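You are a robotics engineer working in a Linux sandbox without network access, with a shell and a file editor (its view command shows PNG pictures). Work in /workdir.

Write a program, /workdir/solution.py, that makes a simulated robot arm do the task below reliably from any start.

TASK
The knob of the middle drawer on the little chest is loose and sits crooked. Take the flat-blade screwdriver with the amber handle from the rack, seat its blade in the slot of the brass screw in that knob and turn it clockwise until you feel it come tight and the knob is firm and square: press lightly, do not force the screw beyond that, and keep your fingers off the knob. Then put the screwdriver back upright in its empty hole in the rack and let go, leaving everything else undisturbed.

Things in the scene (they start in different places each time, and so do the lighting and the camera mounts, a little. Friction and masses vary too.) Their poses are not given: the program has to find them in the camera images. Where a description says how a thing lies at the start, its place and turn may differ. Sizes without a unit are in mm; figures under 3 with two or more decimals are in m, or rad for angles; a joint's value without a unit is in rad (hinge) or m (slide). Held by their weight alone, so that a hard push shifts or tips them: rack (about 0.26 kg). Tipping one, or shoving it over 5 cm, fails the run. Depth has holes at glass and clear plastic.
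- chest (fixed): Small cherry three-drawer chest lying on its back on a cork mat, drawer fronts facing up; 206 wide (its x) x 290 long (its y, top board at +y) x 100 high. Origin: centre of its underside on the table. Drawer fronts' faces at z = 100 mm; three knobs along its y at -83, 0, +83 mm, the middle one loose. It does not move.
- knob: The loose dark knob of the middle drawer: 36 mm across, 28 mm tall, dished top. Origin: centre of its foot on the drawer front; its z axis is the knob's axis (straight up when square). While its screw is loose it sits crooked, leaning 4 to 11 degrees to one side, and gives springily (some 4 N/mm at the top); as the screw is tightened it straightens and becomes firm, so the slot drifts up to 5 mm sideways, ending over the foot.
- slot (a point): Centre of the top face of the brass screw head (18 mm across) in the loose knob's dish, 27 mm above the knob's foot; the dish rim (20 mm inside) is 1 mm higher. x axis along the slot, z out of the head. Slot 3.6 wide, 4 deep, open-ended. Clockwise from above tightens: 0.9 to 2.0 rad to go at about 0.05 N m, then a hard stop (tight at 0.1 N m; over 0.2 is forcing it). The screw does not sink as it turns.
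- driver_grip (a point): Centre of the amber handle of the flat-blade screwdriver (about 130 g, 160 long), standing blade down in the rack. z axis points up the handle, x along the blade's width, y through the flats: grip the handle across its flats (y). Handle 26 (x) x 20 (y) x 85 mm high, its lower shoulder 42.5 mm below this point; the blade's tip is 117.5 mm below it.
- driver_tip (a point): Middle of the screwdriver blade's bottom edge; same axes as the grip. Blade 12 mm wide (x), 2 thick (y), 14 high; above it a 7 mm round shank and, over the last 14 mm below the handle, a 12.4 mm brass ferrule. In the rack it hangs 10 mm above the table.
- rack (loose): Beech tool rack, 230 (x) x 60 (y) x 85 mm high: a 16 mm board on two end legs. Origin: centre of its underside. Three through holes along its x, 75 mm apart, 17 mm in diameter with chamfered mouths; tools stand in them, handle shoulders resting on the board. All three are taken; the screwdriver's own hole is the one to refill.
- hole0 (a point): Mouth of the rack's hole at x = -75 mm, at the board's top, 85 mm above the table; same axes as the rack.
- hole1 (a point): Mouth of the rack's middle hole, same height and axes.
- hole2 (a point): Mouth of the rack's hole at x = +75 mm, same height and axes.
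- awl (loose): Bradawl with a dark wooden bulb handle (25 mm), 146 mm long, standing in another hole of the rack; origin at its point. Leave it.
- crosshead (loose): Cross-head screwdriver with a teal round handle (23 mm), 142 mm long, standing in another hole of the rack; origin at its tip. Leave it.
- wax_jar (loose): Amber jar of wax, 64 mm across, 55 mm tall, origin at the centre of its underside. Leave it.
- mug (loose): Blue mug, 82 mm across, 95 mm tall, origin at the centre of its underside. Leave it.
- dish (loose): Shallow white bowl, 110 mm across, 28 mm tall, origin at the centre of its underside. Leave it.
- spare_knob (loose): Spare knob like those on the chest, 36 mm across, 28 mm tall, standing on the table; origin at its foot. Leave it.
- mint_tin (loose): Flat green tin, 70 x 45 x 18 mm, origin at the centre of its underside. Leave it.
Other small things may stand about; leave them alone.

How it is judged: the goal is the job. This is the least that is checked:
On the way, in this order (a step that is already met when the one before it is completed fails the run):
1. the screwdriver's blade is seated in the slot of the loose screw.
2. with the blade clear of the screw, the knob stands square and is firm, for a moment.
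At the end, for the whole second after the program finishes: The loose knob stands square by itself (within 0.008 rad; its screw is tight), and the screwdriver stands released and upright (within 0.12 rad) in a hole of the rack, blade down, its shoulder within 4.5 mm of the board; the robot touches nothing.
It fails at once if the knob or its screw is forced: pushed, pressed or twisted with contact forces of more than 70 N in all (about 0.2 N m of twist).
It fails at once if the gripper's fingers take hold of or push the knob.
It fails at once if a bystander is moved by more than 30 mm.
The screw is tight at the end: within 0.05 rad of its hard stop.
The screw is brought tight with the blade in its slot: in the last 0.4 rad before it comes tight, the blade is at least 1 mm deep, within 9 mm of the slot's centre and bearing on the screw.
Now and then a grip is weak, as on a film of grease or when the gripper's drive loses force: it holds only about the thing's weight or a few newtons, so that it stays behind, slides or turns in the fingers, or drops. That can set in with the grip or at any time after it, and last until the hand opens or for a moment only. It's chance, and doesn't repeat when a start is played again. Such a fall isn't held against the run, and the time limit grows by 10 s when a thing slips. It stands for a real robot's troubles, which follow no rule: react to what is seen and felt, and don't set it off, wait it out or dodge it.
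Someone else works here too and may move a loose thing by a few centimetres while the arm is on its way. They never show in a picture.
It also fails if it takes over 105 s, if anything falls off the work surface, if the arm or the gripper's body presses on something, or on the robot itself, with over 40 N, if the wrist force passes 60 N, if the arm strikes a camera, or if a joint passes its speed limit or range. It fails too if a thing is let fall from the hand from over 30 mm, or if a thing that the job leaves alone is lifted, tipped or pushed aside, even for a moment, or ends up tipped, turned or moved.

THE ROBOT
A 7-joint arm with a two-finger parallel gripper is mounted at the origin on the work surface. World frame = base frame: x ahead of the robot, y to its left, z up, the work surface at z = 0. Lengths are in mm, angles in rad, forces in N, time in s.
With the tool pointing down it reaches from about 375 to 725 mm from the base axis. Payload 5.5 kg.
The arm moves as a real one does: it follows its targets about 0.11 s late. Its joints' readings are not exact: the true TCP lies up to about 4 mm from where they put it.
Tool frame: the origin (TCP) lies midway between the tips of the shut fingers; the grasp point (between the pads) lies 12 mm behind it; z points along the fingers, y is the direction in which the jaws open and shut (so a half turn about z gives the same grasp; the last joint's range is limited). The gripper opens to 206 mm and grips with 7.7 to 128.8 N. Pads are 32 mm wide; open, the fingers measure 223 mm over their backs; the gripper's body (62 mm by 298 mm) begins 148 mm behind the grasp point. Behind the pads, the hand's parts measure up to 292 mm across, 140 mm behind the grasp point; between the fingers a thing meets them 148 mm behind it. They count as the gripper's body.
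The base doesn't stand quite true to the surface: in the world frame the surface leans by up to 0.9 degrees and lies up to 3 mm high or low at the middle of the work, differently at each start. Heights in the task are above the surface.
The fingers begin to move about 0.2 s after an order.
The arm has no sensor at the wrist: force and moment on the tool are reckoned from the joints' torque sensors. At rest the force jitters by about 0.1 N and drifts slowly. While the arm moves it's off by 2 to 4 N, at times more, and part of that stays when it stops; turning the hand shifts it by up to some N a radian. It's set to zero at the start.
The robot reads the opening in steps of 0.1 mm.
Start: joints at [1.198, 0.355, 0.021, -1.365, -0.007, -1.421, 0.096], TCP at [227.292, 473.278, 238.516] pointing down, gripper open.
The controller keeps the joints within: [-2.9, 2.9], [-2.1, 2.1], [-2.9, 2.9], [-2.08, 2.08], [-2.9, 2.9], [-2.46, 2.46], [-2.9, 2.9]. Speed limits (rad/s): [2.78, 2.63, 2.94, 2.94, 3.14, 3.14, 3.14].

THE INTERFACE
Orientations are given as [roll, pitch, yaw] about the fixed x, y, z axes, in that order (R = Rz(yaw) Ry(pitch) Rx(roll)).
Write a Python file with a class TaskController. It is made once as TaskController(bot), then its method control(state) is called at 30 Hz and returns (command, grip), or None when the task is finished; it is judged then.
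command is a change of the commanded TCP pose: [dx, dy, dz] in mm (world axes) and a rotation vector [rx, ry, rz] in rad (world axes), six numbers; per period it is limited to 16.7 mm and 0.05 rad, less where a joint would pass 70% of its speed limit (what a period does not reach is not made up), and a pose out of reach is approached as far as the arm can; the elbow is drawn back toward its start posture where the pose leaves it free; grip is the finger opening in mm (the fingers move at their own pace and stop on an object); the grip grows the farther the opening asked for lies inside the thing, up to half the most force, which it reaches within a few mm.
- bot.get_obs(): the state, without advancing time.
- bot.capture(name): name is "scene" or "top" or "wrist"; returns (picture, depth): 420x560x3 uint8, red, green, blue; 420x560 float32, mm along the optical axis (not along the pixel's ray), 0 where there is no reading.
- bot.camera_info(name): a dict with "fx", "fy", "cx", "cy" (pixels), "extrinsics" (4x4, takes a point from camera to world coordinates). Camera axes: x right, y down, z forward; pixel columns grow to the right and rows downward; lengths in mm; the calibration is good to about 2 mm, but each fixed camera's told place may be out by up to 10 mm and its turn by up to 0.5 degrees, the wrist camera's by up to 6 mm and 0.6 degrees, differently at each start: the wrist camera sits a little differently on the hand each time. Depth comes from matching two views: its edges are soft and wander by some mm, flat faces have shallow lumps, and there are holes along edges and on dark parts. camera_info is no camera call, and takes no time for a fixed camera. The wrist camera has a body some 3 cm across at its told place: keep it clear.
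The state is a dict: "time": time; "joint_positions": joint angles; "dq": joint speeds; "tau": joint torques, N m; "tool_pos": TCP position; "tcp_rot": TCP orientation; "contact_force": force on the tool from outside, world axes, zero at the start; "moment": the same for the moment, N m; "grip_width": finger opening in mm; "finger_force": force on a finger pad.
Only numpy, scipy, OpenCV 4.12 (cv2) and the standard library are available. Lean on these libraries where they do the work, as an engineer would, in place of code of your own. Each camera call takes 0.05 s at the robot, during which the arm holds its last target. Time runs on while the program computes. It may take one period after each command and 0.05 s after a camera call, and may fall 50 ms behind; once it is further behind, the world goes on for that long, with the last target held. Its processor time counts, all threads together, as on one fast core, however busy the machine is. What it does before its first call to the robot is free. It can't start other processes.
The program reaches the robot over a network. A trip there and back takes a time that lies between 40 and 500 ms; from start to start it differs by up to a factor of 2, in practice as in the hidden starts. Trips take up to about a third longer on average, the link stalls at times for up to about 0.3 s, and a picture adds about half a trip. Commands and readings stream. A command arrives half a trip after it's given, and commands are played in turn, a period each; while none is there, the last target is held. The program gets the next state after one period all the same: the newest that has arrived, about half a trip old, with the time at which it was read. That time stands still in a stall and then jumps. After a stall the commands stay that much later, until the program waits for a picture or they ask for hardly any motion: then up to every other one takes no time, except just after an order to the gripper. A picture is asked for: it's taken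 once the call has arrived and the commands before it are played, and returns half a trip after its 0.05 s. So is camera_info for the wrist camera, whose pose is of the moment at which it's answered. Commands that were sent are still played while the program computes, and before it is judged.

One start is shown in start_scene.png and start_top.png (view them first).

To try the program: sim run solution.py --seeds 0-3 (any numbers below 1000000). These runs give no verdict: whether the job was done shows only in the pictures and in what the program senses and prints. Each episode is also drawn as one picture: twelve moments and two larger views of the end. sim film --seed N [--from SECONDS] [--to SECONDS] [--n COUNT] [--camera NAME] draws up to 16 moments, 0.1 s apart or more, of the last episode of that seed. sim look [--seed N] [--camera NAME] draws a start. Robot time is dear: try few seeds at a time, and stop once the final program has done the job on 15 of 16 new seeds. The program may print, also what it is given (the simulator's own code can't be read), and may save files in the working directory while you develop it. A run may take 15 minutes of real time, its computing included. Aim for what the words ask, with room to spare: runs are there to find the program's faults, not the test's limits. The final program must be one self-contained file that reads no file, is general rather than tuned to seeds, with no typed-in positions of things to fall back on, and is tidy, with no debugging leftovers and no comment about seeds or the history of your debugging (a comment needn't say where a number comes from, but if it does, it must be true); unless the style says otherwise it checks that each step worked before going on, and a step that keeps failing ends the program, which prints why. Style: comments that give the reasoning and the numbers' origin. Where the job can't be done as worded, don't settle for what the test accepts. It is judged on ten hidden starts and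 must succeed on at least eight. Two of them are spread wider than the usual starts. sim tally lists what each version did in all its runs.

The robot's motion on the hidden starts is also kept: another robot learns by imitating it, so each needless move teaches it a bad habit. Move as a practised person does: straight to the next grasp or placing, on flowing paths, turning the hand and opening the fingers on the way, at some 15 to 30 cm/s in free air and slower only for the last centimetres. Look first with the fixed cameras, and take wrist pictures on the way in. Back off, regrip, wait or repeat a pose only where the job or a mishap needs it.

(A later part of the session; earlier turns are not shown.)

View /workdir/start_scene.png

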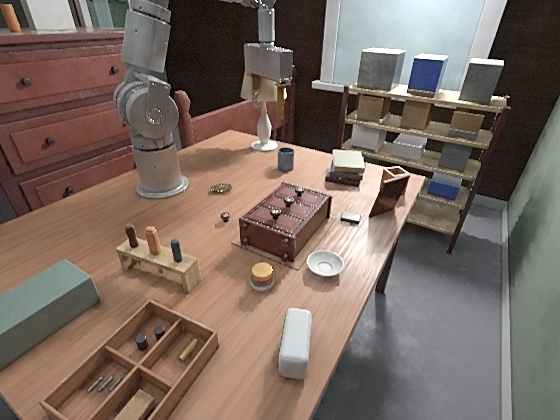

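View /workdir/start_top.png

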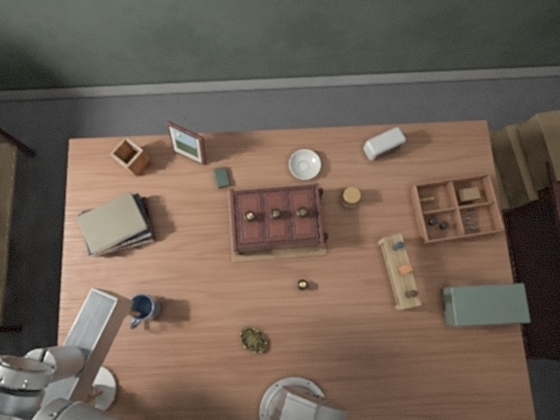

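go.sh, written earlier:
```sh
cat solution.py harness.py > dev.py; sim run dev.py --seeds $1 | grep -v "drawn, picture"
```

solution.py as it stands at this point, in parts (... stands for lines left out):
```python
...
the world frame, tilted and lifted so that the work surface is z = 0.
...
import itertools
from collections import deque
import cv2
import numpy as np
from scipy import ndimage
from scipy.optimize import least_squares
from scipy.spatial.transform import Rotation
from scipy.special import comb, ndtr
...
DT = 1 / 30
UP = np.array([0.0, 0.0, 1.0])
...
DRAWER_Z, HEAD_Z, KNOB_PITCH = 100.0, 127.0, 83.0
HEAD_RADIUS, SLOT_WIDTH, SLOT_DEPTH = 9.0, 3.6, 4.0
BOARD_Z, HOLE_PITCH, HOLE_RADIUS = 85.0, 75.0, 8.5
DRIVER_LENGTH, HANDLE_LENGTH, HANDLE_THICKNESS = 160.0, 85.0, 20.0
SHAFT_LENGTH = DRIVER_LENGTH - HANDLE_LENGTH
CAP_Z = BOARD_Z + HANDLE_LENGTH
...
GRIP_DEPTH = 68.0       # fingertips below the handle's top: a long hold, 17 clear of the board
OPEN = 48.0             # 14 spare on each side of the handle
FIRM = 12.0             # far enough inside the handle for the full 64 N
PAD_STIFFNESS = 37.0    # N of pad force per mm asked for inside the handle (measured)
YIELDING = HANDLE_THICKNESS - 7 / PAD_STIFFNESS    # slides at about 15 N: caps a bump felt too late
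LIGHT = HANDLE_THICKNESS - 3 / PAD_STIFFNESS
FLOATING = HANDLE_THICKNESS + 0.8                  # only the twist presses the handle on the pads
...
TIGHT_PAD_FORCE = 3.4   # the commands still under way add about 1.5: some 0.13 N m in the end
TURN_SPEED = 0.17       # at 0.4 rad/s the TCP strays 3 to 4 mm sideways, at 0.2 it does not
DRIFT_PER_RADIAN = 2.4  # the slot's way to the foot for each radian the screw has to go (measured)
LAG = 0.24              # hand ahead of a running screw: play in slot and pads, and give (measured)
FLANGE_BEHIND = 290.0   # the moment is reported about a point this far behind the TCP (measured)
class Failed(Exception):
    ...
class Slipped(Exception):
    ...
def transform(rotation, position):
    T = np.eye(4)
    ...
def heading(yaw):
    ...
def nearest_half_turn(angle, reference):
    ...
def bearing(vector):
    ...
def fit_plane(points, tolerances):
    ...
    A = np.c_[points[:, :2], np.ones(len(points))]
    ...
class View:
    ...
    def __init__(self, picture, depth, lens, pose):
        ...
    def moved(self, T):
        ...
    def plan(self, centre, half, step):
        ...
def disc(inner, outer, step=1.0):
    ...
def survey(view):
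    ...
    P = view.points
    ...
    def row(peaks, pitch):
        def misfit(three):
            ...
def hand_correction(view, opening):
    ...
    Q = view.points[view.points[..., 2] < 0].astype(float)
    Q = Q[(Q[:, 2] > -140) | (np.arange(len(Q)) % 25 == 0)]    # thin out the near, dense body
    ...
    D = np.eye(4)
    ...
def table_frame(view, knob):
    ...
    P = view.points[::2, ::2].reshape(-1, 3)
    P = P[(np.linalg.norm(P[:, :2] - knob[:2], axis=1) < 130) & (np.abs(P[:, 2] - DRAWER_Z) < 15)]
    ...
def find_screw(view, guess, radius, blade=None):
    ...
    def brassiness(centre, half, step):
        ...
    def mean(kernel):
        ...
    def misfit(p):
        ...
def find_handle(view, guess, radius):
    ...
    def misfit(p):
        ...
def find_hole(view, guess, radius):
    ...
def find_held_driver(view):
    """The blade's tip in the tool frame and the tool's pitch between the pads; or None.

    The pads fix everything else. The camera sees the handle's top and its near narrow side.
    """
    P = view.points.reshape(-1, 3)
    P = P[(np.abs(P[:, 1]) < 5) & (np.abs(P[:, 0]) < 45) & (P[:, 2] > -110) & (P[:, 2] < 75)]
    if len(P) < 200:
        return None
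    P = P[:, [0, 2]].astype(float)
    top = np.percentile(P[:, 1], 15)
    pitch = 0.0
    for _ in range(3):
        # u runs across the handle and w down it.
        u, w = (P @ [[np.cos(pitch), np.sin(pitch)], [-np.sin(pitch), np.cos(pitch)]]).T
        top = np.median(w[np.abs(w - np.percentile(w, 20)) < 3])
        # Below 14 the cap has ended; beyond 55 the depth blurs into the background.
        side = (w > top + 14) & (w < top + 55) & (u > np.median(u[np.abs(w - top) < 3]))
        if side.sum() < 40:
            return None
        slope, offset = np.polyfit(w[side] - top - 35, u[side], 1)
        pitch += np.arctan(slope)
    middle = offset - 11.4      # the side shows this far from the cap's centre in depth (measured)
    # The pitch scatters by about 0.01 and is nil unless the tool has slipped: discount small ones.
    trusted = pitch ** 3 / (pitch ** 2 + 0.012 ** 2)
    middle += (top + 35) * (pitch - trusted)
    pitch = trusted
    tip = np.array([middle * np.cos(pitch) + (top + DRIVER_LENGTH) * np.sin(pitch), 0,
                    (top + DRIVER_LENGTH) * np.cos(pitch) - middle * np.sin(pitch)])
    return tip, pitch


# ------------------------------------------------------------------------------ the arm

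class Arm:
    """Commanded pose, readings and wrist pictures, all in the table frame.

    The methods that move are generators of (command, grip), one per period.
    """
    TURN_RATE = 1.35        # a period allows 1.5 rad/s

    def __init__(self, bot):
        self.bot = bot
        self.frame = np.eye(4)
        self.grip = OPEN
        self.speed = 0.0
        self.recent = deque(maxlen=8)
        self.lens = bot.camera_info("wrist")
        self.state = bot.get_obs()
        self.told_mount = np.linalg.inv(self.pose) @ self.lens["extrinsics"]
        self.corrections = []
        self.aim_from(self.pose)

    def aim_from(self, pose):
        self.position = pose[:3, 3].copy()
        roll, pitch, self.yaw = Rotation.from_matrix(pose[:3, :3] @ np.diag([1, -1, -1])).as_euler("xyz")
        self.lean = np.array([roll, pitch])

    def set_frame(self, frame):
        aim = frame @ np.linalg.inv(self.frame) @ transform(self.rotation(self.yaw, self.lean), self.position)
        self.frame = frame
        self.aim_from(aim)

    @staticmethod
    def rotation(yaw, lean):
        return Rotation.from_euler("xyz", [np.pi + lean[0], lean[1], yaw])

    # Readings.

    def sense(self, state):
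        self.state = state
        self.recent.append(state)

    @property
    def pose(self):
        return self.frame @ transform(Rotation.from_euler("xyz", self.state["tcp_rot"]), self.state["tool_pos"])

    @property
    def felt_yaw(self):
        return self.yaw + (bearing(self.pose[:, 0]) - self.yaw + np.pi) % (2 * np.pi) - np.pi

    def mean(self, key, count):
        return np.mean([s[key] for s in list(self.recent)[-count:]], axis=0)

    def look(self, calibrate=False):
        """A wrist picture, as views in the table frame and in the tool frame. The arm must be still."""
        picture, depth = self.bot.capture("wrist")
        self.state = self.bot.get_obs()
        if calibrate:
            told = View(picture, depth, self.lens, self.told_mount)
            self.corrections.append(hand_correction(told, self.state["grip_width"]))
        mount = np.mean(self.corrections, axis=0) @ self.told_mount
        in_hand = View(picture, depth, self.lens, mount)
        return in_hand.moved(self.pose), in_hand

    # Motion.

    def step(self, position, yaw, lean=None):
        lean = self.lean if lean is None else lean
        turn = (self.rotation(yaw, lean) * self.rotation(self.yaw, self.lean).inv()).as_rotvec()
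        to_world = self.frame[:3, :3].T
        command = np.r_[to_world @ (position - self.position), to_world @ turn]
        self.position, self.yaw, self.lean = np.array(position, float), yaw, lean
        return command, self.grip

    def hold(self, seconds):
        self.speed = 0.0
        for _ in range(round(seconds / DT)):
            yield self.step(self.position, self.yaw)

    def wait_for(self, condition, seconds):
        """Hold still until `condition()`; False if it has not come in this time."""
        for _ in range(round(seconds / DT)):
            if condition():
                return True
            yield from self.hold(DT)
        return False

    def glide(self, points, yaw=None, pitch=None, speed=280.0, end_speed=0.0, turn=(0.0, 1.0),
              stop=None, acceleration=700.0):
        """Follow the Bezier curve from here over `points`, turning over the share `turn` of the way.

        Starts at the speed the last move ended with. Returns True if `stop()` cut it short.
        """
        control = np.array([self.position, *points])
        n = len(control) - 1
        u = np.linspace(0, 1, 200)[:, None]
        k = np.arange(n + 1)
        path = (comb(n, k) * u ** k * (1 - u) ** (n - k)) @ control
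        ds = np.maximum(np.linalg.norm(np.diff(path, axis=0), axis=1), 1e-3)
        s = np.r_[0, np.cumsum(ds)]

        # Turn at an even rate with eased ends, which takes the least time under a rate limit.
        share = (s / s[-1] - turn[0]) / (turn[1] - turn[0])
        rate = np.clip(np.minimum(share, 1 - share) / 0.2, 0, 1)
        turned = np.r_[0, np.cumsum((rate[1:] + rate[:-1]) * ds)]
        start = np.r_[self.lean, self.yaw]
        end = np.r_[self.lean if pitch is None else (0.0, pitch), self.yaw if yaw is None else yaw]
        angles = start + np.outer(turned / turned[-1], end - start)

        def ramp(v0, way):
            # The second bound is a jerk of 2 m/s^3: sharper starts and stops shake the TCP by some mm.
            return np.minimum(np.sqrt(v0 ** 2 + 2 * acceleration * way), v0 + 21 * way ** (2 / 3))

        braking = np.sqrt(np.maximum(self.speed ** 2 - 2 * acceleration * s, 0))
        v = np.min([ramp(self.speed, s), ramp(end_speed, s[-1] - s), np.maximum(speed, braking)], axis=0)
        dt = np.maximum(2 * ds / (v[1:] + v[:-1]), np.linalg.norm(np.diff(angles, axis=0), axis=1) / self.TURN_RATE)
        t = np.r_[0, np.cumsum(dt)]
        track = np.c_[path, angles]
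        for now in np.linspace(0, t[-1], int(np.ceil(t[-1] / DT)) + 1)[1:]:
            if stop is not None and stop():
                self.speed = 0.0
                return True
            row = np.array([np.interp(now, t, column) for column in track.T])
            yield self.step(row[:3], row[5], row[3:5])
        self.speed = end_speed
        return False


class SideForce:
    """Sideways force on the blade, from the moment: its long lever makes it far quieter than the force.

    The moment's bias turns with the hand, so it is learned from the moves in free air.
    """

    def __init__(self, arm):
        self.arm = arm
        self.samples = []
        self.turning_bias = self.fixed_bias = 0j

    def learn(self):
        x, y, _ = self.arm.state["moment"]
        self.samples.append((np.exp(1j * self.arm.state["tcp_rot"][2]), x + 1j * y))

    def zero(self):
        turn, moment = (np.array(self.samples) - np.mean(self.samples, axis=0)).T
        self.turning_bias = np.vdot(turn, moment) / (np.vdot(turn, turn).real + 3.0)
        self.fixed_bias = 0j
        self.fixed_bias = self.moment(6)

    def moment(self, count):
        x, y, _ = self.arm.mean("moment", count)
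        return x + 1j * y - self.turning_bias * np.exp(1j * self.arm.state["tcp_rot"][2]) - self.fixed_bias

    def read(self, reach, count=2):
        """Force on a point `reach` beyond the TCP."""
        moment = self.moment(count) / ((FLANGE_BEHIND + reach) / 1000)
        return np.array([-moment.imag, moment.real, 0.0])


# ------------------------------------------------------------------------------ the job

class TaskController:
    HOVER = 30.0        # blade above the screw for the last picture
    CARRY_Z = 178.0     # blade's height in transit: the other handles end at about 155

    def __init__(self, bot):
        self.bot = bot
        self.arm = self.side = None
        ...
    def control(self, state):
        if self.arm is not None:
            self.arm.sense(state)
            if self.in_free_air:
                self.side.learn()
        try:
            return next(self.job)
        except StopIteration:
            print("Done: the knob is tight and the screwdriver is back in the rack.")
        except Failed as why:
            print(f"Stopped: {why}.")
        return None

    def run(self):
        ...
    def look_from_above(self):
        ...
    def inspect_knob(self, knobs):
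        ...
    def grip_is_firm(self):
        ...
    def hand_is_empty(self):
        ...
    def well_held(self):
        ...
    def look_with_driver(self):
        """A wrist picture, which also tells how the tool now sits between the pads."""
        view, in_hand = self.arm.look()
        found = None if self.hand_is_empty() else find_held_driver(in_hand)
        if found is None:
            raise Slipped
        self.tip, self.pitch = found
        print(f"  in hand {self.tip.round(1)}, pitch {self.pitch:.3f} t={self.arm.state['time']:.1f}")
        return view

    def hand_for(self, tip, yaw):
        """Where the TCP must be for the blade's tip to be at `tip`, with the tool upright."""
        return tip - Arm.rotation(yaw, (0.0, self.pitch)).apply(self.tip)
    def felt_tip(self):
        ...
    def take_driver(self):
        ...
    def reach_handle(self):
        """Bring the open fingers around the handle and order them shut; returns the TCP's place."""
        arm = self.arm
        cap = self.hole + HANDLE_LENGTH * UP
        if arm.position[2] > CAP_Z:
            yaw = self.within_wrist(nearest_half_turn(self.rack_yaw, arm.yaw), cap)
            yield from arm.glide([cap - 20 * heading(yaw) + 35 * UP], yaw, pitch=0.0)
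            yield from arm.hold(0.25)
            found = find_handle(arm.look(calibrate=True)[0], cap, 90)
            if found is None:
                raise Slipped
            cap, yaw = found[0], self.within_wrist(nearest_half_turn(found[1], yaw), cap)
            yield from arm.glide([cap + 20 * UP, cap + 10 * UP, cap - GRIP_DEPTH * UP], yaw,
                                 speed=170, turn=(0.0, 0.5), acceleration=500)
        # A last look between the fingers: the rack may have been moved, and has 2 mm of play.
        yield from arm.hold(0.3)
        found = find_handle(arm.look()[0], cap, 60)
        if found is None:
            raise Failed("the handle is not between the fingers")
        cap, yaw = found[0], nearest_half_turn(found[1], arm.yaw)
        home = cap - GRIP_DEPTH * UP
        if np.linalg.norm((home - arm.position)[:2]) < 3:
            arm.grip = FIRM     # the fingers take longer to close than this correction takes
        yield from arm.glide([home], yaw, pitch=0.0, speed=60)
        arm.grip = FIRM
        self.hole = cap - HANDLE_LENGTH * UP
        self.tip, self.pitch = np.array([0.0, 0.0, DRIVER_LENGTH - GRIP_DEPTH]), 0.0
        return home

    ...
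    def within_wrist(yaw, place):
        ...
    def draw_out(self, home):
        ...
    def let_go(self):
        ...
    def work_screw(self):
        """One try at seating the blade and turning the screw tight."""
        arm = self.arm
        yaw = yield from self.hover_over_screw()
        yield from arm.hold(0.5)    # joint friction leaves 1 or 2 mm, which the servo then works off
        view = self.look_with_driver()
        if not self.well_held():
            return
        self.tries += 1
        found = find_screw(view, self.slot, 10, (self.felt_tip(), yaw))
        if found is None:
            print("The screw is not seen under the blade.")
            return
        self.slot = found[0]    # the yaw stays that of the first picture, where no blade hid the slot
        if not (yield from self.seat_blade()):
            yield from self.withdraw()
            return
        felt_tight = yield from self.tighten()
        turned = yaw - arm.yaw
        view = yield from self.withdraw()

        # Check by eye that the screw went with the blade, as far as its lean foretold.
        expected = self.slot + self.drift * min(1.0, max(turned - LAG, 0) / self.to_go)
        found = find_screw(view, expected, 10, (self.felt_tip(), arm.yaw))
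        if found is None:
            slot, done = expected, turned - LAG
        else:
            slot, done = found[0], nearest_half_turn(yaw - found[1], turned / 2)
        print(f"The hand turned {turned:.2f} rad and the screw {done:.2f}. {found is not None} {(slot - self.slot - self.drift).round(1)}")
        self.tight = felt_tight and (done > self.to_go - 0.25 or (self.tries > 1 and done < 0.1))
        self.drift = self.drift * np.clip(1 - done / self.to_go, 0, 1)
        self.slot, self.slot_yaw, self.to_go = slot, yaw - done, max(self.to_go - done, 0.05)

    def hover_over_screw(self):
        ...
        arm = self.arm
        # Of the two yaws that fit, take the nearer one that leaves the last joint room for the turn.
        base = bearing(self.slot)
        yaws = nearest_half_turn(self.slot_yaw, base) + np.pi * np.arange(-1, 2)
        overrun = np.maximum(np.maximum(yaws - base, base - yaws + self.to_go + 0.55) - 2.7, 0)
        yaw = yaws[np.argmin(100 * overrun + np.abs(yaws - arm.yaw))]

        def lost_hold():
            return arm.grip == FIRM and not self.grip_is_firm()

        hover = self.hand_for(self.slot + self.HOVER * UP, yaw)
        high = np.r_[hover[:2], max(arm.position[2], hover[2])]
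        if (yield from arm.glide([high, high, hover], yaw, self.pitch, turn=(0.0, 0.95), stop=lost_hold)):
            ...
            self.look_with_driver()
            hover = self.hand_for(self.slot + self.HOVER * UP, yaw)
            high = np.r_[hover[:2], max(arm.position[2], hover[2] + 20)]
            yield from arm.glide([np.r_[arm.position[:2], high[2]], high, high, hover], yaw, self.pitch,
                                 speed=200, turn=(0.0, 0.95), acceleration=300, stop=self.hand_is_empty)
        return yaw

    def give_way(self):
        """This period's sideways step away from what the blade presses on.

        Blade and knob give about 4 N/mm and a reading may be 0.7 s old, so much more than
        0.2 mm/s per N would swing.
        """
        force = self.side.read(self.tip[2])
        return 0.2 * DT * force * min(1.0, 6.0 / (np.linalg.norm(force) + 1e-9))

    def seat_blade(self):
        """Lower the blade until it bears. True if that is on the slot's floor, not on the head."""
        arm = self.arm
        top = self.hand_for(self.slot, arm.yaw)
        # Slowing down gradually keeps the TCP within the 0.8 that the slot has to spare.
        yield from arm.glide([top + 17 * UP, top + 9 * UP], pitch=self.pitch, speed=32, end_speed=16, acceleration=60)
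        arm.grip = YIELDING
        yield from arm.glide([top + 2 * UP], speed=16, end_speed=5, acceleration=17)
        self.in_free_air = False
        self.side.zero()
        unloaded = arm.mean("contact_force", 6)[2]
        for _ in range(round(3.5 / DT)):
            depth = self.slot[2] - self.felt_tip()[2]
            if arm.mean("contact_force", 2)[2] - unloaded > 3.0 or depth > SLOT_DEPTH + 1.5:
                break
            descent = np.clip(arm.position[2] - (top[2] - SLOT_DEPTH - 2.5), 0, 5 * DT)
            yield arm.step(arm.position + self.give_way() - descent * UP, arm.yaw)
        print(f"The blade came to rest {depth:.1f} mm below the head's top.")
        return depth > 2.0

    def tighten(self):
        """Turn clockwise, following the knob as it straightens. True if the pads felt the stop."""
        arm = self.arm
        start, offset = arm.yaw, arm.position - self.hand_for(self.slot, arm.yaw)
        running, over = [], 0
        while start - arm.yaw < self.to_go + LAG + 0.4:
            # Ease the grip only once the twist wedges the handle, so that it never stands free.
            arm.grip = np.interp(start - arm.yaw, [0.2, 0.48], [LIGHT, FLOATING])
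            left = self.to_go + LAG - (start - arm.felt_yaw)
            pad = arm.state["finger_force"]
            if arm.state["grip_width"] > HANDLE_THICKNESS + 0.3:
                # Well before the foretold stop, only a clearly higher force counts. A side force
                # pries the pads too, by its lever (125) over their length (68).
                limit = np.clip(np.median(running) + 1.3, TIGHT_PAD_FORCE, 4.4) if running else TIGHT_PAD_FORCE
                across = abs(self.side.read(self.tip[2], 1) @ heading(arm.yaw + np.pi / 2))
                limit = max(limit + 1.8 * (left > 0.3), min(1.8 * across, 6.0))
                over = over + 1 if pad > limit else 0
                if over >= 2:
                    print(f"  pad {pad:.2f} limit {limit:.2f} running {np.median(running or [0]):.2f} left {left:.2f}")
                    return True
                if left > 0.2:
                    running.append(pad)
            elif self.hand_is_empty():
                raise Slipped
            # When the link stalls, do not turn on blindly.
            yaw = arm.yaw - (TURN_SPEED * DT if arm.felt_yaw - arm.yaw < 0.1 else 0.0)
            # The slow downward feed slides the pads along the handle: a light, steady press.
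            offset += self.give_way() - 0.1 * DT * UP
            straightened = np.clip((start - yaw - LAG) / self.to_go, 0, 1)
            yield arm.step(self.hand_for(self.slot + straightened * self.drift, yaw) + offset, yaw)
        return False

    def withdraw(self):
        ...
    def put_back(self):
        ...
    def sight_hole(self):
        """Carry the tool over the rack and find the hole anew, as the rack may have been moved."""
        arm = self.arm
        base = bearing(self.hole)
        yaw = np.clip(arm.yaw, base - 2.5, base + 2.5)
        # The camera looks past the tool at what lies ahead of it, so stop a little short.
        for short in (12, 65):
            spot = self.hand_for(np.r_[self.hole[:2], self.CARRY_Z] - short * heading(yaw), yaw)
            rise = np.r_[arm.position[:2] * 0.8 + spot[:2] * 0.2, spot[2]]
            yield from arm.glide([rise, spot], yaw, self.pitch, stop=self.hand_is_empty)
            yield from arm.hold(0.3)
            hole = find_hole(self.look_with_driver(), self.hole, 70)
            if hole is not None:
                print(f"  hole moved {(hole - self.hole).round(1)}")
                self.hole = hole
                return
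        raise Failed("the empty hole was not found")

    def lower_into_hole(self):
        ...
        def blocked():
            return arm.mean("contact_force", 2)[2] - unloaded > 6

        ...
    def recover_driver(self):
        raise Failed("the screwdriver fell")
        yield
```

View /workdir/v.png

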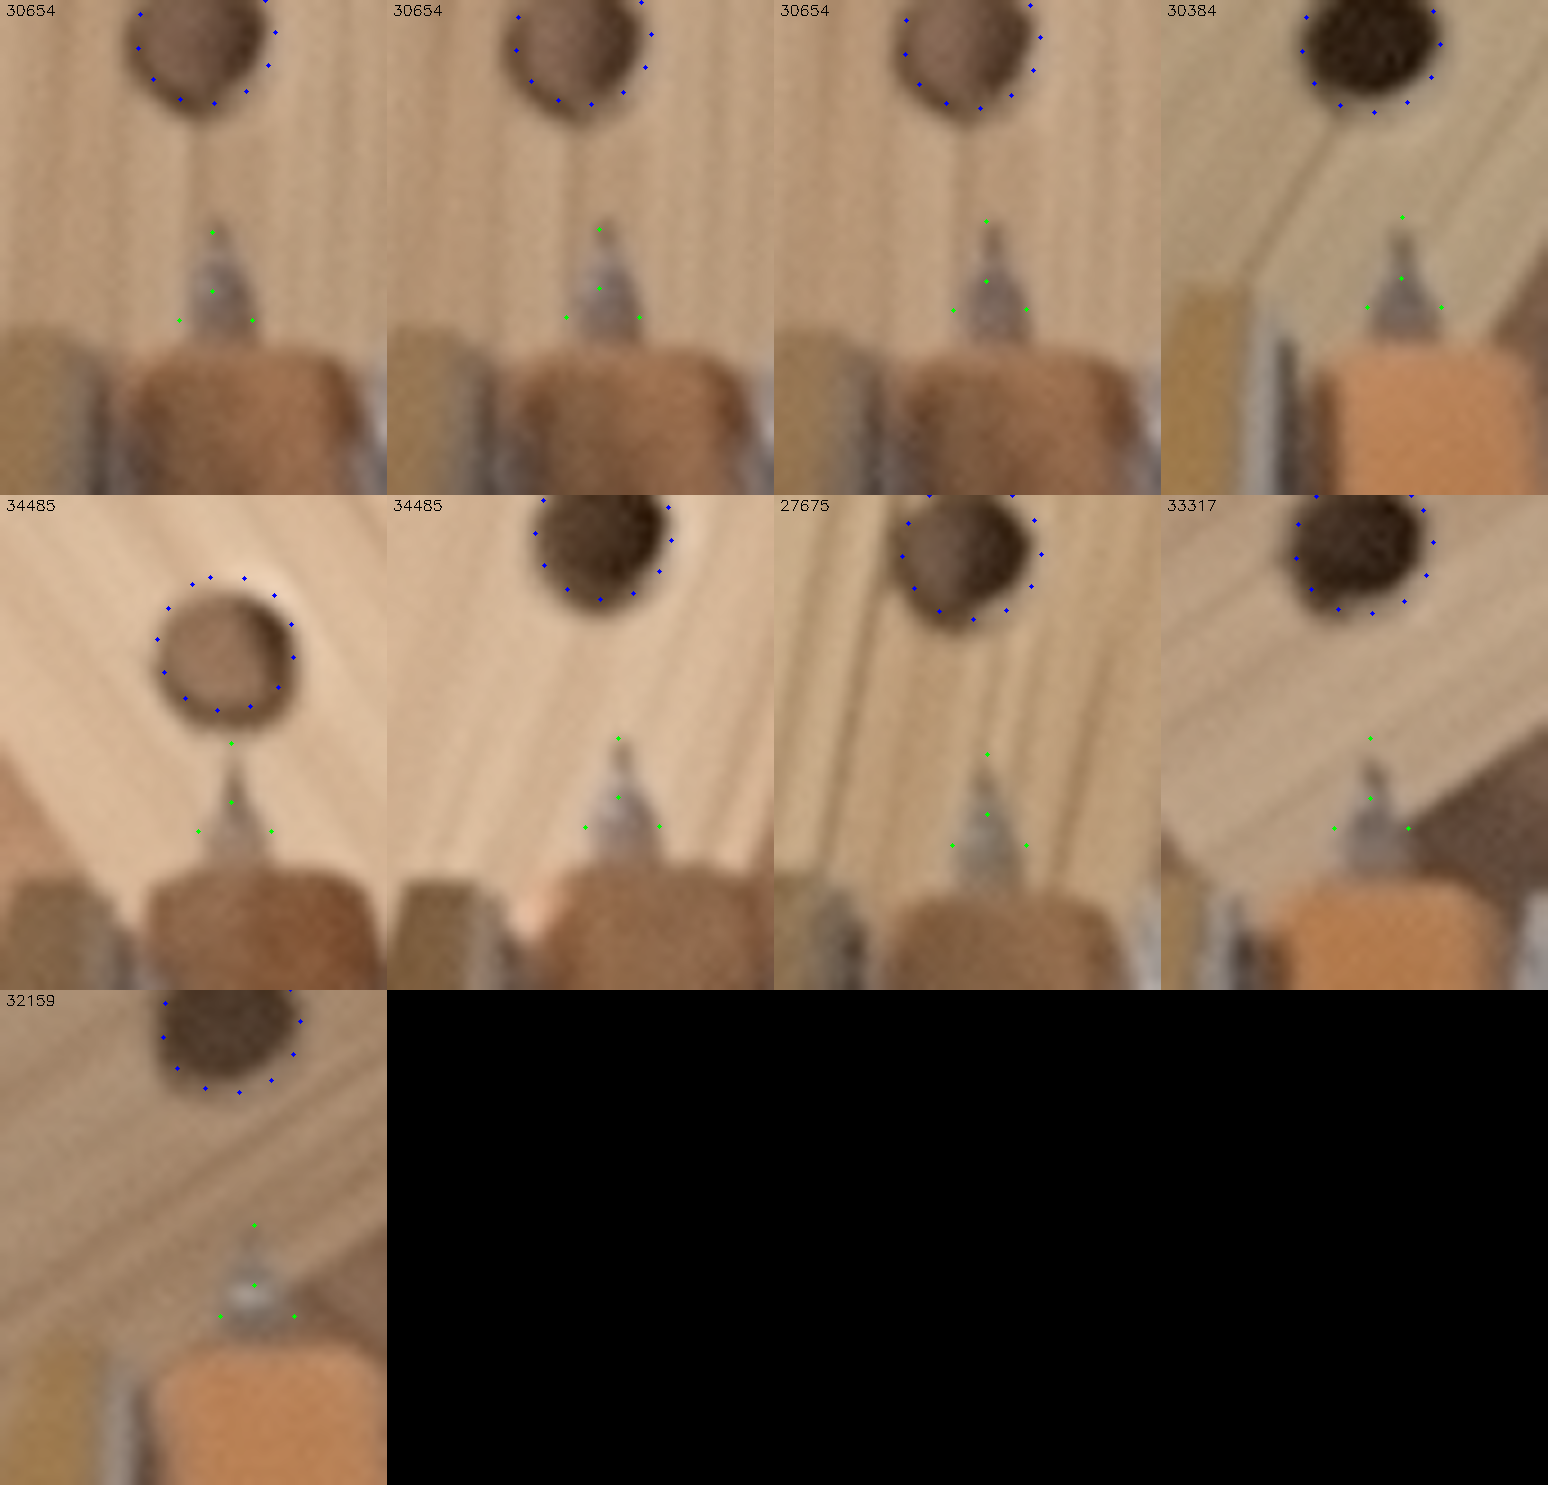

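```bash
cd /workdir; cat > t14.py <<'E'
from solution import *
import pickle,sys,glob
np.set_printoptions(precision=2,suppress=True,linewidth=170)
for f in sorted(glob.glob('data/r_*')):
    log,pics=pickle.load(open(f,'rb')); print(f)
    for n,im,d,k,st,T,X in pics[1:]:
        if n not in('look_with_driver','draw_out','seat_blade','withdraw_and_check') : continue
        v=View(im,d,k,X); tip,pitch=find_held_driver(v); ax=np.array([np.sin(pitch),0,np.cos(pitch)])
        mid=tip-125*ax
        col,_,x,y=v.plan(tip-77*ax+[11,0,0],6,.25); warm=(col[...,0]-col[...,2])/(col[...,0]+col[...,2]+1)
        pr=warm[np.abs(y[:,0])<=1.5].mean(0); g=-ndimage.gaussian_filter1d(pr,2,order=1); j=np.argmax(g); w=np.clip(g-g[j]*.5,0,None)*(np.abs(np.arange(len(g))-j)<8)
        xs=(tip-77*ax)[0]+11+(w@x[0])/w.sum()
        col,_,x,y=v.plan(tip-20*ax,7,.25); warm=(col[...,0]-col[...,2])/(col[...,0]+col[...,2]+1)
        pr=warm[:,np.abs(x[0]-.5)<=1.5].mean(1); yy=y[:,0]; L=pr[yy<-5].mean(); R=pr[yy>5].mean(); w=np.clip(np.interp(yy,[-6,6],[L,R])-pr,0,None); w=np.clip(w-.3*w.max(),0,None)
        col,H,x,y=v.plan(tip-160*ax,18,.25); m=(np.abs(H-(tip-160*ax)[2])<2.5)&(np.abs(y)<5); cap=(tip-160*ax)[0]+x[m].mean()
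        print('  t=%.1f tip %5.2f pitch %6.3f mid %5.2f cap %5.2f shoulder-mid %5.2f sh-cap %5.2f | shank y %5.2f  bg %.2f %.2f min %.2f'%(st['time'],tip[0],pitch,mid[0],cap,xs-mid[0],xs-cap,w@yy/w.sum(),L,R,pr.min()))
E
OMP_NUM_THREADS=1 python3 t14.py
```

```text
data/r_27675.pkl
  t=10.6 tip -0.10 pitch  0.000 mid -0.11 cap -0.33 shoulder-mid 10.23 sh-cap 10.45 | shank y -2.76  bg 0.20 0.20 min 0.17
  t=14.4 tip -0.38 pitch -0.002 mid -0.14 cap -0.63 shoulder-mid 11.63 sh-cap 12.12 | shank y -6.83  bg 0.09 0.10 min 0.05
  t=18.2 tip -0.32 pitch -0.001 mid -0.18 cap -0.78 shoulder-mid 11.83 sh-cap 12.43 | shank y  0.16  bg 0.31 0.31 min 0.11
  t=19.7 tip -0.52 pitch -0.001 mid -0.36 cap -0.92 shoulder-mid 11.79 sh-cap 12.35 | shank y -6.83  bg 0.07 0.10 min 0.04
  t=36.4 tip  1.49 pitch  0.014 mid -0.22 cap -0.83 shoulder-mid  9.36 sh-cap  9.97 | shank y -0.85  bg 0.26 0.23 min 0.07
  t=39.3 tip  0.40 pitch  0.006 mid -0.30 cap -0.78 shoulder-mid 10.63 sh-cap 11.11 | shank y -0.67  bg 0.21 0.24 min 0.14
data/r_29646.pkl
  t=9.1 tip -1.93 pitch -0.008 mid -0.93 cap -0.90 shoulder-mid  9.49 sh-cap  9.45 | shank y -2.93  bg 0.18 0.17 min 0.16
  t=12.5 tip -0.87 pitch  0.000 mid -0.87 cap -0.88 shoulder-mid 10.14 sh-cap 10.15 | shank y -4.24  bg 0.12 0.13 min 0.07
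  t=32.5 tip -3.07 pitch -0.021 mid -0.39 cap -0.11 shoulder-mid 11.59 sh-cap 11.32 | shank y -0.71  bg 0.25 0.29 min 0.18
data/r_30235.pkl
  t=9.2 tip -2.15 pitch -0.005 mid -1.47 cap -1.13 shoulder-mid 10.43 sh-cap 10.09 | shank y -2.42  bg 0.17 0.19 min 0.15
  t=12.4 tip -1.41 pitch -0.001 mid -1.33 cap -1.14 shoulder-mid 12.31 sh-cap 12.12 | shank y -2.94  bg 0.08 0.07 min 0.03
  t=28.8 tip -1.39 pitch  0.001 mid -1.54 cap -1.71 shoulder-mid 12.71 sh-cap 12.88 | shank y -0.69  bg 0.27 0.25 min 0.09
data/r_30384.pkl
  t=10.1 tip -1.10 pitch -0.000 mid -1.06 cap  0.02 shoulder-mid 10.13 sh-cap  9.04 | shank y -2.43  bg 0.18 0.17 min 0.17
  t=13.9 tip  0.19 pitch  0.009 mid -0.88 cap -0.17 shoulder-mid 10.08 sh-cap  9.37 | shank y -6.83  bg 0.16 0.04 min 0.04
  t=32.7 tip -0.70 pitch  0.008 mid -1.70 cap  0.39 shoulder-mid 12.58 sh-cap 10.49 | shank y -0.10  bg 0.31 0.36 min 0.10
  t=35.3 tip -1.23 pitch  0.004 mid -1.70 cap  0.35 shoulder-mid 12.04 sh-cap  9.98 | shank y -0.37  bg 0.18 0.18 min 0.15
data/r_30654.pkl
  t=10.0 tip -2.78 pitch -0.013 mid -1.20 cap -0.31 shoulder-mid 11.77 sh-cap 10.88 | shank y -3.34  bg 0.20 0.20 min 0.18
  t=12.9 tip -1.82 pitch -0.006 mid -1.09 cap -0.25 shoulder-mid 12.28 sh-cap 11.44 | shank y  1.44  bg 0.23 0.30 min 0.16
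  t=27.5 tip  1.11 pitch  0.017 mid -0.96 cap -0.28 shoulder-mid 10.54 sh-cap  9.87 | shank y -0.59  bg 0.23 0.21 min 0.08
  t=29.9 tip -0.58 pitch  0.003 mid -0.94 cap -1.25 shoulder-mid 10.51 sh-cap 10.82 | shank y -3.42  bg 0.20 0.20 min 0.19
  t=33.5 tip -0.25 pitch  0.006 mid -0.97 cap -1.27 shoulder-mid 13.27 sh-cap 13.58 | shank y -1.75  bg 0.19 0.20 min 0.18
  t=37.2 tip  0.57 pitch  0.013 mid -1.03 cap -1.04 shoulder-mid 13.01 sh-cap 13.02 | shank y -1.25  bg 0.19 0.19 min 0.17
data/r_31007.pkl
  t=9.6 tip -0.36 pitch  0.001 mid -0.49 cap -0.48 shoulder-mid 11.97 sh-cap 11.96 | shank y -0.84  bg 0.19 0.21 min 0.12
  t=13.4 tip -0.62 pitch -0.001 mid -0.50 cap -0.22 shoulder-mid 10.86 sh-cap 10.58 | shank y  4.52  bg 0.02 -0.00 min -0.01
  t=31.5 tip  0.18 pitch -0.000 mid  0.18 cap  0.98 shoulder-mid 11.77 sh-cap 10.97 | shank y  0.63  bg 0.26 0.23 min 0.05
data/r_32159.pkl
  t=10.8 tip  0.58 pitch -0.000 mid  0.63 cap  0.73 shoulder-mid 10.39 sh-cap 10.30 | shank y  0.38  bg 0.17 0.18 min 0.17
  t=14.7 tip -0.01 pitch -0.004 mid  0.51 cap  0.60 shoulder-mid 11.49 sh-cap 11.41 | shank y  1.80  bg 0.10 0.18 min 0.06
  t=28.5 tip  0.94 pitch  0.002 mid  0.75 cap  0.65 shoulder-mid 12.95 sh-cap 13.05 | shank y -0.32  bg 0.31 0.33 min 0.11
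  t=31.3 tip  0.60 pitch -0.001 mid  0.69 cap  0.49 shoulder-mid 12.57 sh-cap 12.77 | shank y -0.03  bg 0.22 0.29 min 0.16
data/r_33317.pkl
  t=10.4 tip  1.18 pitch  0.003 mid  0.87 cap  0.33 shoulder-mid 10.45 sh-cap 11.00 | shank y -2.10  bg 0.19 0.18 min 0.16
  t=14.0 tip  2.65 pitch  0.013 mid  1.02 cap  0.46 shoulder-mid 11.68 sh-cap 12.24 | shank y -0.82  bg 0.04 0.04 min -0.00
  t=20.3 tip  2.33 pitch  0.012 mid  0.82 cap  0.44 shoulder-mid 11.86 sh-cap 12.24 | shank y  0.35  bg 0.25 0.28 min 0.01
  t=21.6 tip  2.55 pitch  0.012 mid  1.09 cap  0.59 shoulder-mid 11.58 sh-cap 12.08 | shank y  2.59  bg 0.01 0.06 min 0.00
  t=33.9 tip  3.19 pitch  0.019 mid  0.76 cap  0.05 shoulder-mid 12.93 sh-cap 13.64 | shank y -0.78  bg 0.25 0.24 min 0.07
  t=36.8 tip  2.94 pitch  0.016 mid  0.91 cap  0.59 shoulder-mid 12.16 sh-cap 12.48 | shank y  0.18  bg 0.17 0.25 min 0.12
data/r_34485.pkl
  t=9.6 tip  0.51 pitch  0.000 mid  0.51 cap  0.57 shoulder-mid 10.24 sh-cap 10.18 | shank y -0.27  bg 0.18 0.16 min 0.15
  t=10.2 tip  0.06 pitch -0.004 mid  0.57 cap  0.76 shoulder-mid  9.98 sh-cap  9.80 | shank y  0.77  bg 0.17 0.16 min 0.16
  t=13.6 tip  0.60 pitch -0.000 mid  0.60 cap  0.42 shoulder-mid 12.10 sh-cap 12.27 | shank y -3.47  bg 0.12 0.11 min 0.06
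  t=25.9 tip  3.30 pitch  0.023 mid  0.46 cap -0.09 shoulder-mid 12.70 sh-cap 13.25 | shank y -1.17  bg 0.23 0.22 min 0.08
  t=28.3 tip  0.95 pitch  0.006 mid  0.22 cap  0.15 shoulder-mid 11.56 sh-cap 11.63 | shank y -2.48  bg 0.16 0.17 min 0.14
```

```bash
cd /workdir; python3 - <<'E'
s=open('solution.py').read()
def rep(a,b):
    global s
    assert s.count(a)==1,a
    s=s.replace(a,b)
def between(a,b,new):
    global s
    i=s.index(a); j=s.index(b,i); s=s[:i]+new+s[j:]
between("        braking = np.sqrt(","        dt = np.maximum(",'''        # Slow down for bends, early enough, and likewise from a faster move before this one.
        direction = np.diff(path, axis=0) / ds[:, None]
        bend = np.pad(np.linalg.norm(np.diff(direction, axis=0), axis=1) / ds[1:], 1) + 1e-9
        v2 = np.clip(acceleration / bend, min(speed, 30.0) ** 2, speed ** 2)
        gain = 2 * acceleration * s
        v2 = np.minimum.accumulate(v2 - gain) + gain
        v2 = np.minimum.accumulate((v2 + gain)[::-1])[::-1] - gain
        v = np.min([ramp(self.speed, s), ramp(end_speed, s[-1] - s),
                    np.sqrt(np.maximum(v2, self.speed ** 2 - gain))], axis=0)
''')
between("        for now in np.linspace(0, t[-1]","class SideForce",'''        period = t[-1] / np.ceil(t[-1] / DT)
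        now, pace, stopped = 0.0, 1.0, False
        while now < t[-1] - 1e-6:
            stopped = stopped or (stop is not None and stop())
            if stopped:     # brake along the path, at 1.2 m/s^2
                pace -= 1200 * DT / max(np.interp(now, t, v), 1.0)
                if pace <= 0:
                    break
            now += pace * period
            row = np.array([np.interp(now, t, column) for column in track.T])
            yield self.step(row[:3], row[5], row[3:5])
        self.speed = 0.0 if stopped else end_speed
        return stopped


''')
rep("acceleration=700.0","acceleration=600.0")
rep("HOVER = 30.0 ","HOVER = 25.0 ")
rep("        yield from arm.hold(0.5)    # joint friction leaves 1 or 2 mm, which the servo then works off\n","        yield from arm.hold(0.25)\n")
between("        def lost_hold():","    def give_way",'''        above = self.hand_for(self.slot + (self.HOVER + 12) * UP, yaw)
        high = np.r_[above[:2], max(arm.position[2], above[2] + 5)]
        weakened = False

        def unsafe():
            # A tool that has slid hangs lower and could strike the knob: look before coming down.
            nonlocal weakened
            weakened = weakened or not self.grip_is_firm()
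            return self.hand_is_empty() or (weakened and np.linalg.norm(high - arm.position) < 50)

        if (yield from arm.glide([high, high, above], yaw, self.pitch, end_speed=30, turn=(0.0, 0.95), stop=unsafe)):
            print("The grip has weakened on the way.")
            yield from arm.hold(0.2)
            self.look_with_driver()
            above = self.hand_for(self.slot + (self.HOVER + 12) * UP, yaw)
            yield from arm.glide([above + 8 * UP, above], yaw, self.pitch, speed=150, end_speed=30, acceleration=300)
        # The arm rings by some mm after a fast move; that dies down during this slow stretch.
        yield from arm.glide([above - 12 * UP], speed=30, acceleration=45)
        return yaw

''')
between("        # Slowing down gradually keeps","    def tighten",'''        # At an even 16 mm/s the TCP keeps within the 0.8 that the slot has to spare. Any slower,
        # and the joints stick one by one.
        yield from arm.glide([top + 16 * UP, top + 8 * UP], pitch=self.pitch, speed=16, end_speed=16, acceleration=100)
        arm.grip = YIELDING
        yield from arm.glide([top + UP], speed=16, end_speed=16)
        self.in_free_air = False
        self.side.zero()
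        unloaded = arm.mean("contact_force", 6)[2]
        bearing_for, touched = 0, top[2] - 2 * SLOT_DEPTH
        for _ in range(round(3.0 / DT)):
            # A blade that lands on the slot's edge often slips in a moment later.
            bearing_for = bearing_for + 1 if arm.state["contact_force"][2] - unloaded > 3.0 else 0
            if bearing_for == 1:
                touched = arm.pose[2, 3]
            if bearing_for >= (2 if top[2] - touched > 2.0 else 12):
                break
            sunk = top[2] - arm.position[2]
            speed = 0.0 if bearing_for or sunk > 2 * SLOT_DEPTH else 16.0 if sunk < SLOT_DEPTH - 1 else 4.0
            yield arm.step(arm.position + self.give_way() - speed * DT * UP, arm.yaw)
        arm.speed = 0.0
        depth = top[2] - touched
        print(f"The blade came to rest {depth:.1f} mm below the head's top.")
        if not bearing_for or depth < 2.0:
            return False
        # Take back what was ordered before the touch was felt, or the servo goes on pressing.
        arm.grip = LIGHT
        yield from arm.glide([np.r_[arm.position[:2], max(touched - 0.2, arm.position[2])]], speed=15)
        return True

''')
between("                # Well before the foretold stop","                if left > 0.2:",'''                # A stiffer screw raises the limit, and well before the foretold stop only a
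                # clearly higher force counts.
                limit = np.clip(np.median(running or [0]) + 1.3, TIGHT_PAD_FORCE, 4.4) + 1.8 * (left > 0.3)
                # A side force pries the pads too, by its lever (125) over their length (68). If that
                # hides the twist near the stop, it is safer to break off and seat the blade anew.
                pried = 1.8 * abs(self.side.read(self.tip[2], 1) @ heading(arm.yaw + np.pi / 2))
                over = over + 1 if pad > max(limit, pried + 0.5) else 0
                if over >= 2 or pad > (6.5 if left < 0.3 else 14.0):
                    print(f"  pad {pad:.2f} limit {limit:.2f} pried {pried:.2f} running {np.median(running or [0]):.2f} left {left:.2f}")
                    return over >= 2
''')
rep("offset += self.give_way() - 0.1 * DT * UP","offset += self.give_way() - 0.1 * DT * UP * (arm.grip > HANDLE_THICKNESS)")
between("        if found is None:\n            slot, done","        self.drift = self.drift *",'''        if found is None:
            slot, done = expected, turned - LAG - 0.13 * felt_tight
        else:
            slot, done = found[0], nearest_half_turn(yaw - found[1], turned / 2)
        print(f"The hand turned {turned:.2f} rad and the screw {done:.2f}. {found is not None} lag {turned - done:.2f} {(slot - self.slot - self.drift).round(1)}")
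        # Against the stop the hand runs some 0.13 farther ahead of the screw than before it.
        self.tight = (felt_tight and turned - done > LAG + 0.04
                      and (done > self.to_go - 0.25 or (self.tries > 1 and done < 0.1)))
''')
rep('''            return arm.mean("contact_force", 2)[2] - unloaded > 6
''','''            # A graze on the chamfer is over in 0.1 s and does no harm.
            return min(s["contact_force"][2] for s in list(arm.recent)[-5:]) - unloaded > 5
''')
rep('''        raise Failed("the screwdriver fell")
        yield
''','''        """A tool that slides out over the rack mostly drops back into its hole."""
        arm = self.arm
        arm.grip, self.in_free_air = OPEN, True
        yield from arm.hold(0.3)
        cap = self.hole + HANDLE_LENGTH * UP
        yield from arm.glide([cap - 20 * heading(arm.yaw) + 60 * UP], pitch=0.0)
        yield from arm.hold(0.25)
        if find_handle(arm.look()[0], cap, 90) is None:
            raise Failed("the screwdriver has fallen")
''')
rep('''            yield from arm.glide([rise, spot], yaw, self.pitch, stop=self.hand_is_empty)
            yield from arm.hold(0.3)''','''            yield from arm.glide([rise, spot], yaw, self.pitch, acceleration=450, stop=self.hand_is_empty)
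            yield from arm.hold(0.35)''')
open('solution.py','w').write(s)
E
cat > brief.py <<'E'
import sys,re
for l in sys.stdin:
    l=l.rstrip()
    if l.startswith('seed'): print('\n'+l.split('(')[0],re.search(r'\(([\d.]+) s',l).group(1),end=' ')
    elif 'peaks' in l: print(l.split(': {')[1],end='\n   ')
    elif 'printed' in l: pass
    else: print(re.sub(r'\s+',' ',l).replace('The ','').replace(' the knob is tight and the screwdriver is back in the rack.','').replace("mm below the head's top",'').replace('blade came to rest','depth').replace('in hand','ih'),end=' |')
print()
E
sh go.sh 10-17 | python3 brief.py
```

```text

seed 10: ran  60.02 'wrist_N': 21.24, 'joint_speed': 0.26}
    knob leans by 3.5 mm: about 1.44 rad to go. | ih [ 6.2 0. 90.6], pitch 0.040 t=11.1 | ih [ 5.1 0. 90.6], pitch 0.031 t=14.9 | depth 1.5 . | ih [ 3.7 0. 89.2], pitch 0.023 t=18.7 | grip has weakened on the way. | ih [ 3.3 0. 92.1], pitch 0.018 t=19.7 | ih [ 4.5 0. 92.1], pitch 0.026 t=21.3 | depth 4.1 . | pad 5.35 limit 5.20 pried 4.77 running 1.78 left 0.51 | ih [ 9.1 0. 92. ], pitch 0.062 t=32.9 | hand turned 1.21 rad and the screw 1.13. True lag 0.09 [ 0.5 0.6 -0. ] | ih [ 8.2 0. 92.1], pitch 0.057 t=34.7 | depth 4.0 . | pad 4.32 limit 4.04 pried 3.07 running 2.74 left 0.14 | ih [ 7.3 0. 92.2], pitch 0.053 t=41.6 | hand turned 0.45 rad and the screw 0.21. True lag 0.25 [ 0.8 0.1 -0.4] | ih [ 6.7 0. 92.2], pitch 0.049 t=43.5 | depth 4.1 . | pad 3.54 limit 3.40 pried 0.74 running 0.00 left -0.06 | ih [ 6.5 0. 92.8], pitch 0.048 t=50.4 | hand turned 0.45 rad and the screw 0.10. True lag 0.35 [ 0.6 -0.1 -0.1] | ih [ 7.2 0. 92.7], pitch 0.053 t=53.7 | hole moved [1.3 0.6 0.8] | final [-0.7 -1.5 85.3] | Done: | id 34602 | WEAK 19.1 19.2 |
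seed 11: ran  46.25 'wrist_N': 22.91, 'joint_speed': 0.34}
    knob leans by 4.3 mm: about 1.78 rad to go. | ih [ 4.9 0. 90.5], pitch 0.035 t=10.5 | ih [ 3.1 0. 90.6], pitch 0.022 t=14.1 | depth 1.5 . | ih [ 2.9 0. 89. ], pitch 0.024 t=17.9 | ih [ 3.2 0. 88.9], pitch 0.024 t=19.7 | depth 3.5 . | pad 3.53 limit 3.40 pried 1.94 running 2.07 left -0.20 | ih [ 1.7 0. 87.9], pitch 0.011 t=37.1 | hand turned 2.26 rad and the screw 1.85. True lag 0.41 [-0.1 -0.3 0.2] | ih [ 3. 0. 87.7], pitch 0.021 t=39.9 | hole moved [ 1. 2.5 -0.5] | final [-1.4 -0.3 85.6] | Done: | id 28945 |
seed 12: ran  44.1 'wrist_N': 21.45, 'joint_speed': 0.39}
    knob leans by 3.8 mm: about 1.60 rad to go. | ih [ 0.8 0. 91.6], pitch 0.000 t=9.8 | ih [ 2.1 0. 91.5], pitch 0.009 t=13.7 | depth 0.5 . | ih [ 1. 0. 89.6], pitch 0.003 t=17.4 | grip has weakened on the way. | ih [ 0.7 0. 89.5], pitch 0.002 t=17.8 | ih [ 0.5 0. 89.5], pitch 0.000 t=19.6 | depth 3.3 . | pad 3.55 limit 3.40 pried 0.81 running 1.43 left -0.09 | ih [ 1.2 0. 88.7], pitch 0.003 t=35.3 | hand turned 1.99 rad and the screw 1.62. True lag 0.37 [ 0.4 0.4 -0.4] | ih [ 0.8 0. 88.6], pitch -0.001 t=37.8 | hole moved [ 0.9 1.3 -0.3] | final [ 0.1 1.7 85.5] | Done: | id 29624 | WEAK 17.5 20.8 |
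seed 13: ran  42.35 'wrist_N': 7.76, 'joint_speed': 0.38}
    knob leans by 4.7 mm: about 1.97 rad to go. | ih [-1.6 0. 91.4], pitch -0.021 t=10.8 | ih [-1.5 0. 91.4], pitch -0.020 t=15.0 | depth 5.8 . | pad 3.68 limit 3.40 pried 1.78 running 2.07 left -0.01 | ih [ 1. 0. 90.7], pitch -0.002 t=33.1 | hand turned 2.31 rad and the screw 1.93. True lag 0.38 [-1.3 0.8 -1.9] | ih [-1.2 0. 90.8], pitch -0.021 t=35.8 | hole moved [0.8 1.5 1.4] | final [ 0.5 1.3 84.8] | Done: | id 34089 |
seed 14: ran  39.9 'wrist_N': 21.01, 'joint_speed': 0.72}
    knob leans by 3.0 mm: about 1.26 rad to go. | ih [ 0.3 0. 90.7], pitch 0.002 t=9.8 | ih [ 1.7 0. 90.6], pitch 0.015 t=12.8 | depth 4.0 . | pad 3.50 limit 3.40 pried 1.76 running 1.98 left -0.21 | ih [-3.7 0. 89.9], pitch -0.035 t=27.2 | hand turned 1.75 rad and the screw 1.30. True lag 0.45 [ 1.1 -0.6 -0.7] | ih [-0.7 0. 90.2], pitch -0.014 t=29.6 | hole moved [1.5 0.1 2.4] | blade met the rack: trying again. | ih [-3.9 0. 76.6], pitch -0.060 t=33.6 | hole moved [ 0.9 -3.9 0.3] | final [-4.2 4.1 82.7] | Done: | id 31367 |
seed 15: ran  34.63 'wrist_N': 17.33, 'joint_speed': 0.27}
    knob leans by 3.3 mm: about 1.38 rad to go. | ih [ 0.7 0. 91.4], pitch 0.000 t=10.6 | ih [ 1.2 0. 91.4], pitch 0.004 t=14.2 | depth 2.2 . | screwdriver has slipped out of the hand. | Stopped: the screwdriver has fallen. | id 29904 |
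seed 16: ran  42.81 'wrist_N': 19.11, 'joint_speed': 0.39}
    knob leans by 3.1 mm: about 1.30 rad to go. | ih [ 3.2 0. 91.4], pitch 0.018 t=10.0 | ih [ 3.6 0. 91.3], pitch 0.022 t=13.9 | depth 1.3 . | ih [ 3.9 0. 89.2], pitch 0.027 t=17.6 | ih [ 1.8 0. 89.2], pitch 0.010 t=19.4 | depth 3.2 . | pad 3.52 limit 3.40 pried 2.08 running 1.47 left -0.22 | ih [ 0.8 0. 88.1], pitch -0.000 t=34.0 | hand turned 1.80 rad and the screw 1.31. True lag 0.48 [-0.2 -0.2 0.3] | ih [ 0.7 0. 88.1], pitch 0.000 t=36.3 | hole moved [0.4 0.2 0.7] | final [-0.6 0.2 85. ] | Done: | id 30491 |
seed 17: ran  47.64 'wrist_N': 15.06, 'joint_speed': 0.4}
    knob leans by 4.2 mm: about 1.74 rad to go. | grip is poor: taking hold again. | grip is poor: taking hold again. | grip is poor: taking hold again. | ih [ 0.6 0. 92.2], pitch 0.004 t=17.2 | ih [ 1. 0. 92.2], pitch 0.005 t=21.5 | depth 4.5 . | pad 6.20 limit 3.40 pried 5.68 running 1.42 left -0.18 | ih [ 7.8 0. 91. ], pitch 0.065 t=38.5 | hand turned 2.20 rad and the screw 1.75. True lag 0.45 [ 0.1 -0.5 -1.4] | ih [ 7.3 0. 91. ], pitch 0.059 t=41.3 | hole moved [ 0.9 1.8 -0.4] | final [-1.1 0.2 85.4] | Done: | id 32423 |8 run |
```

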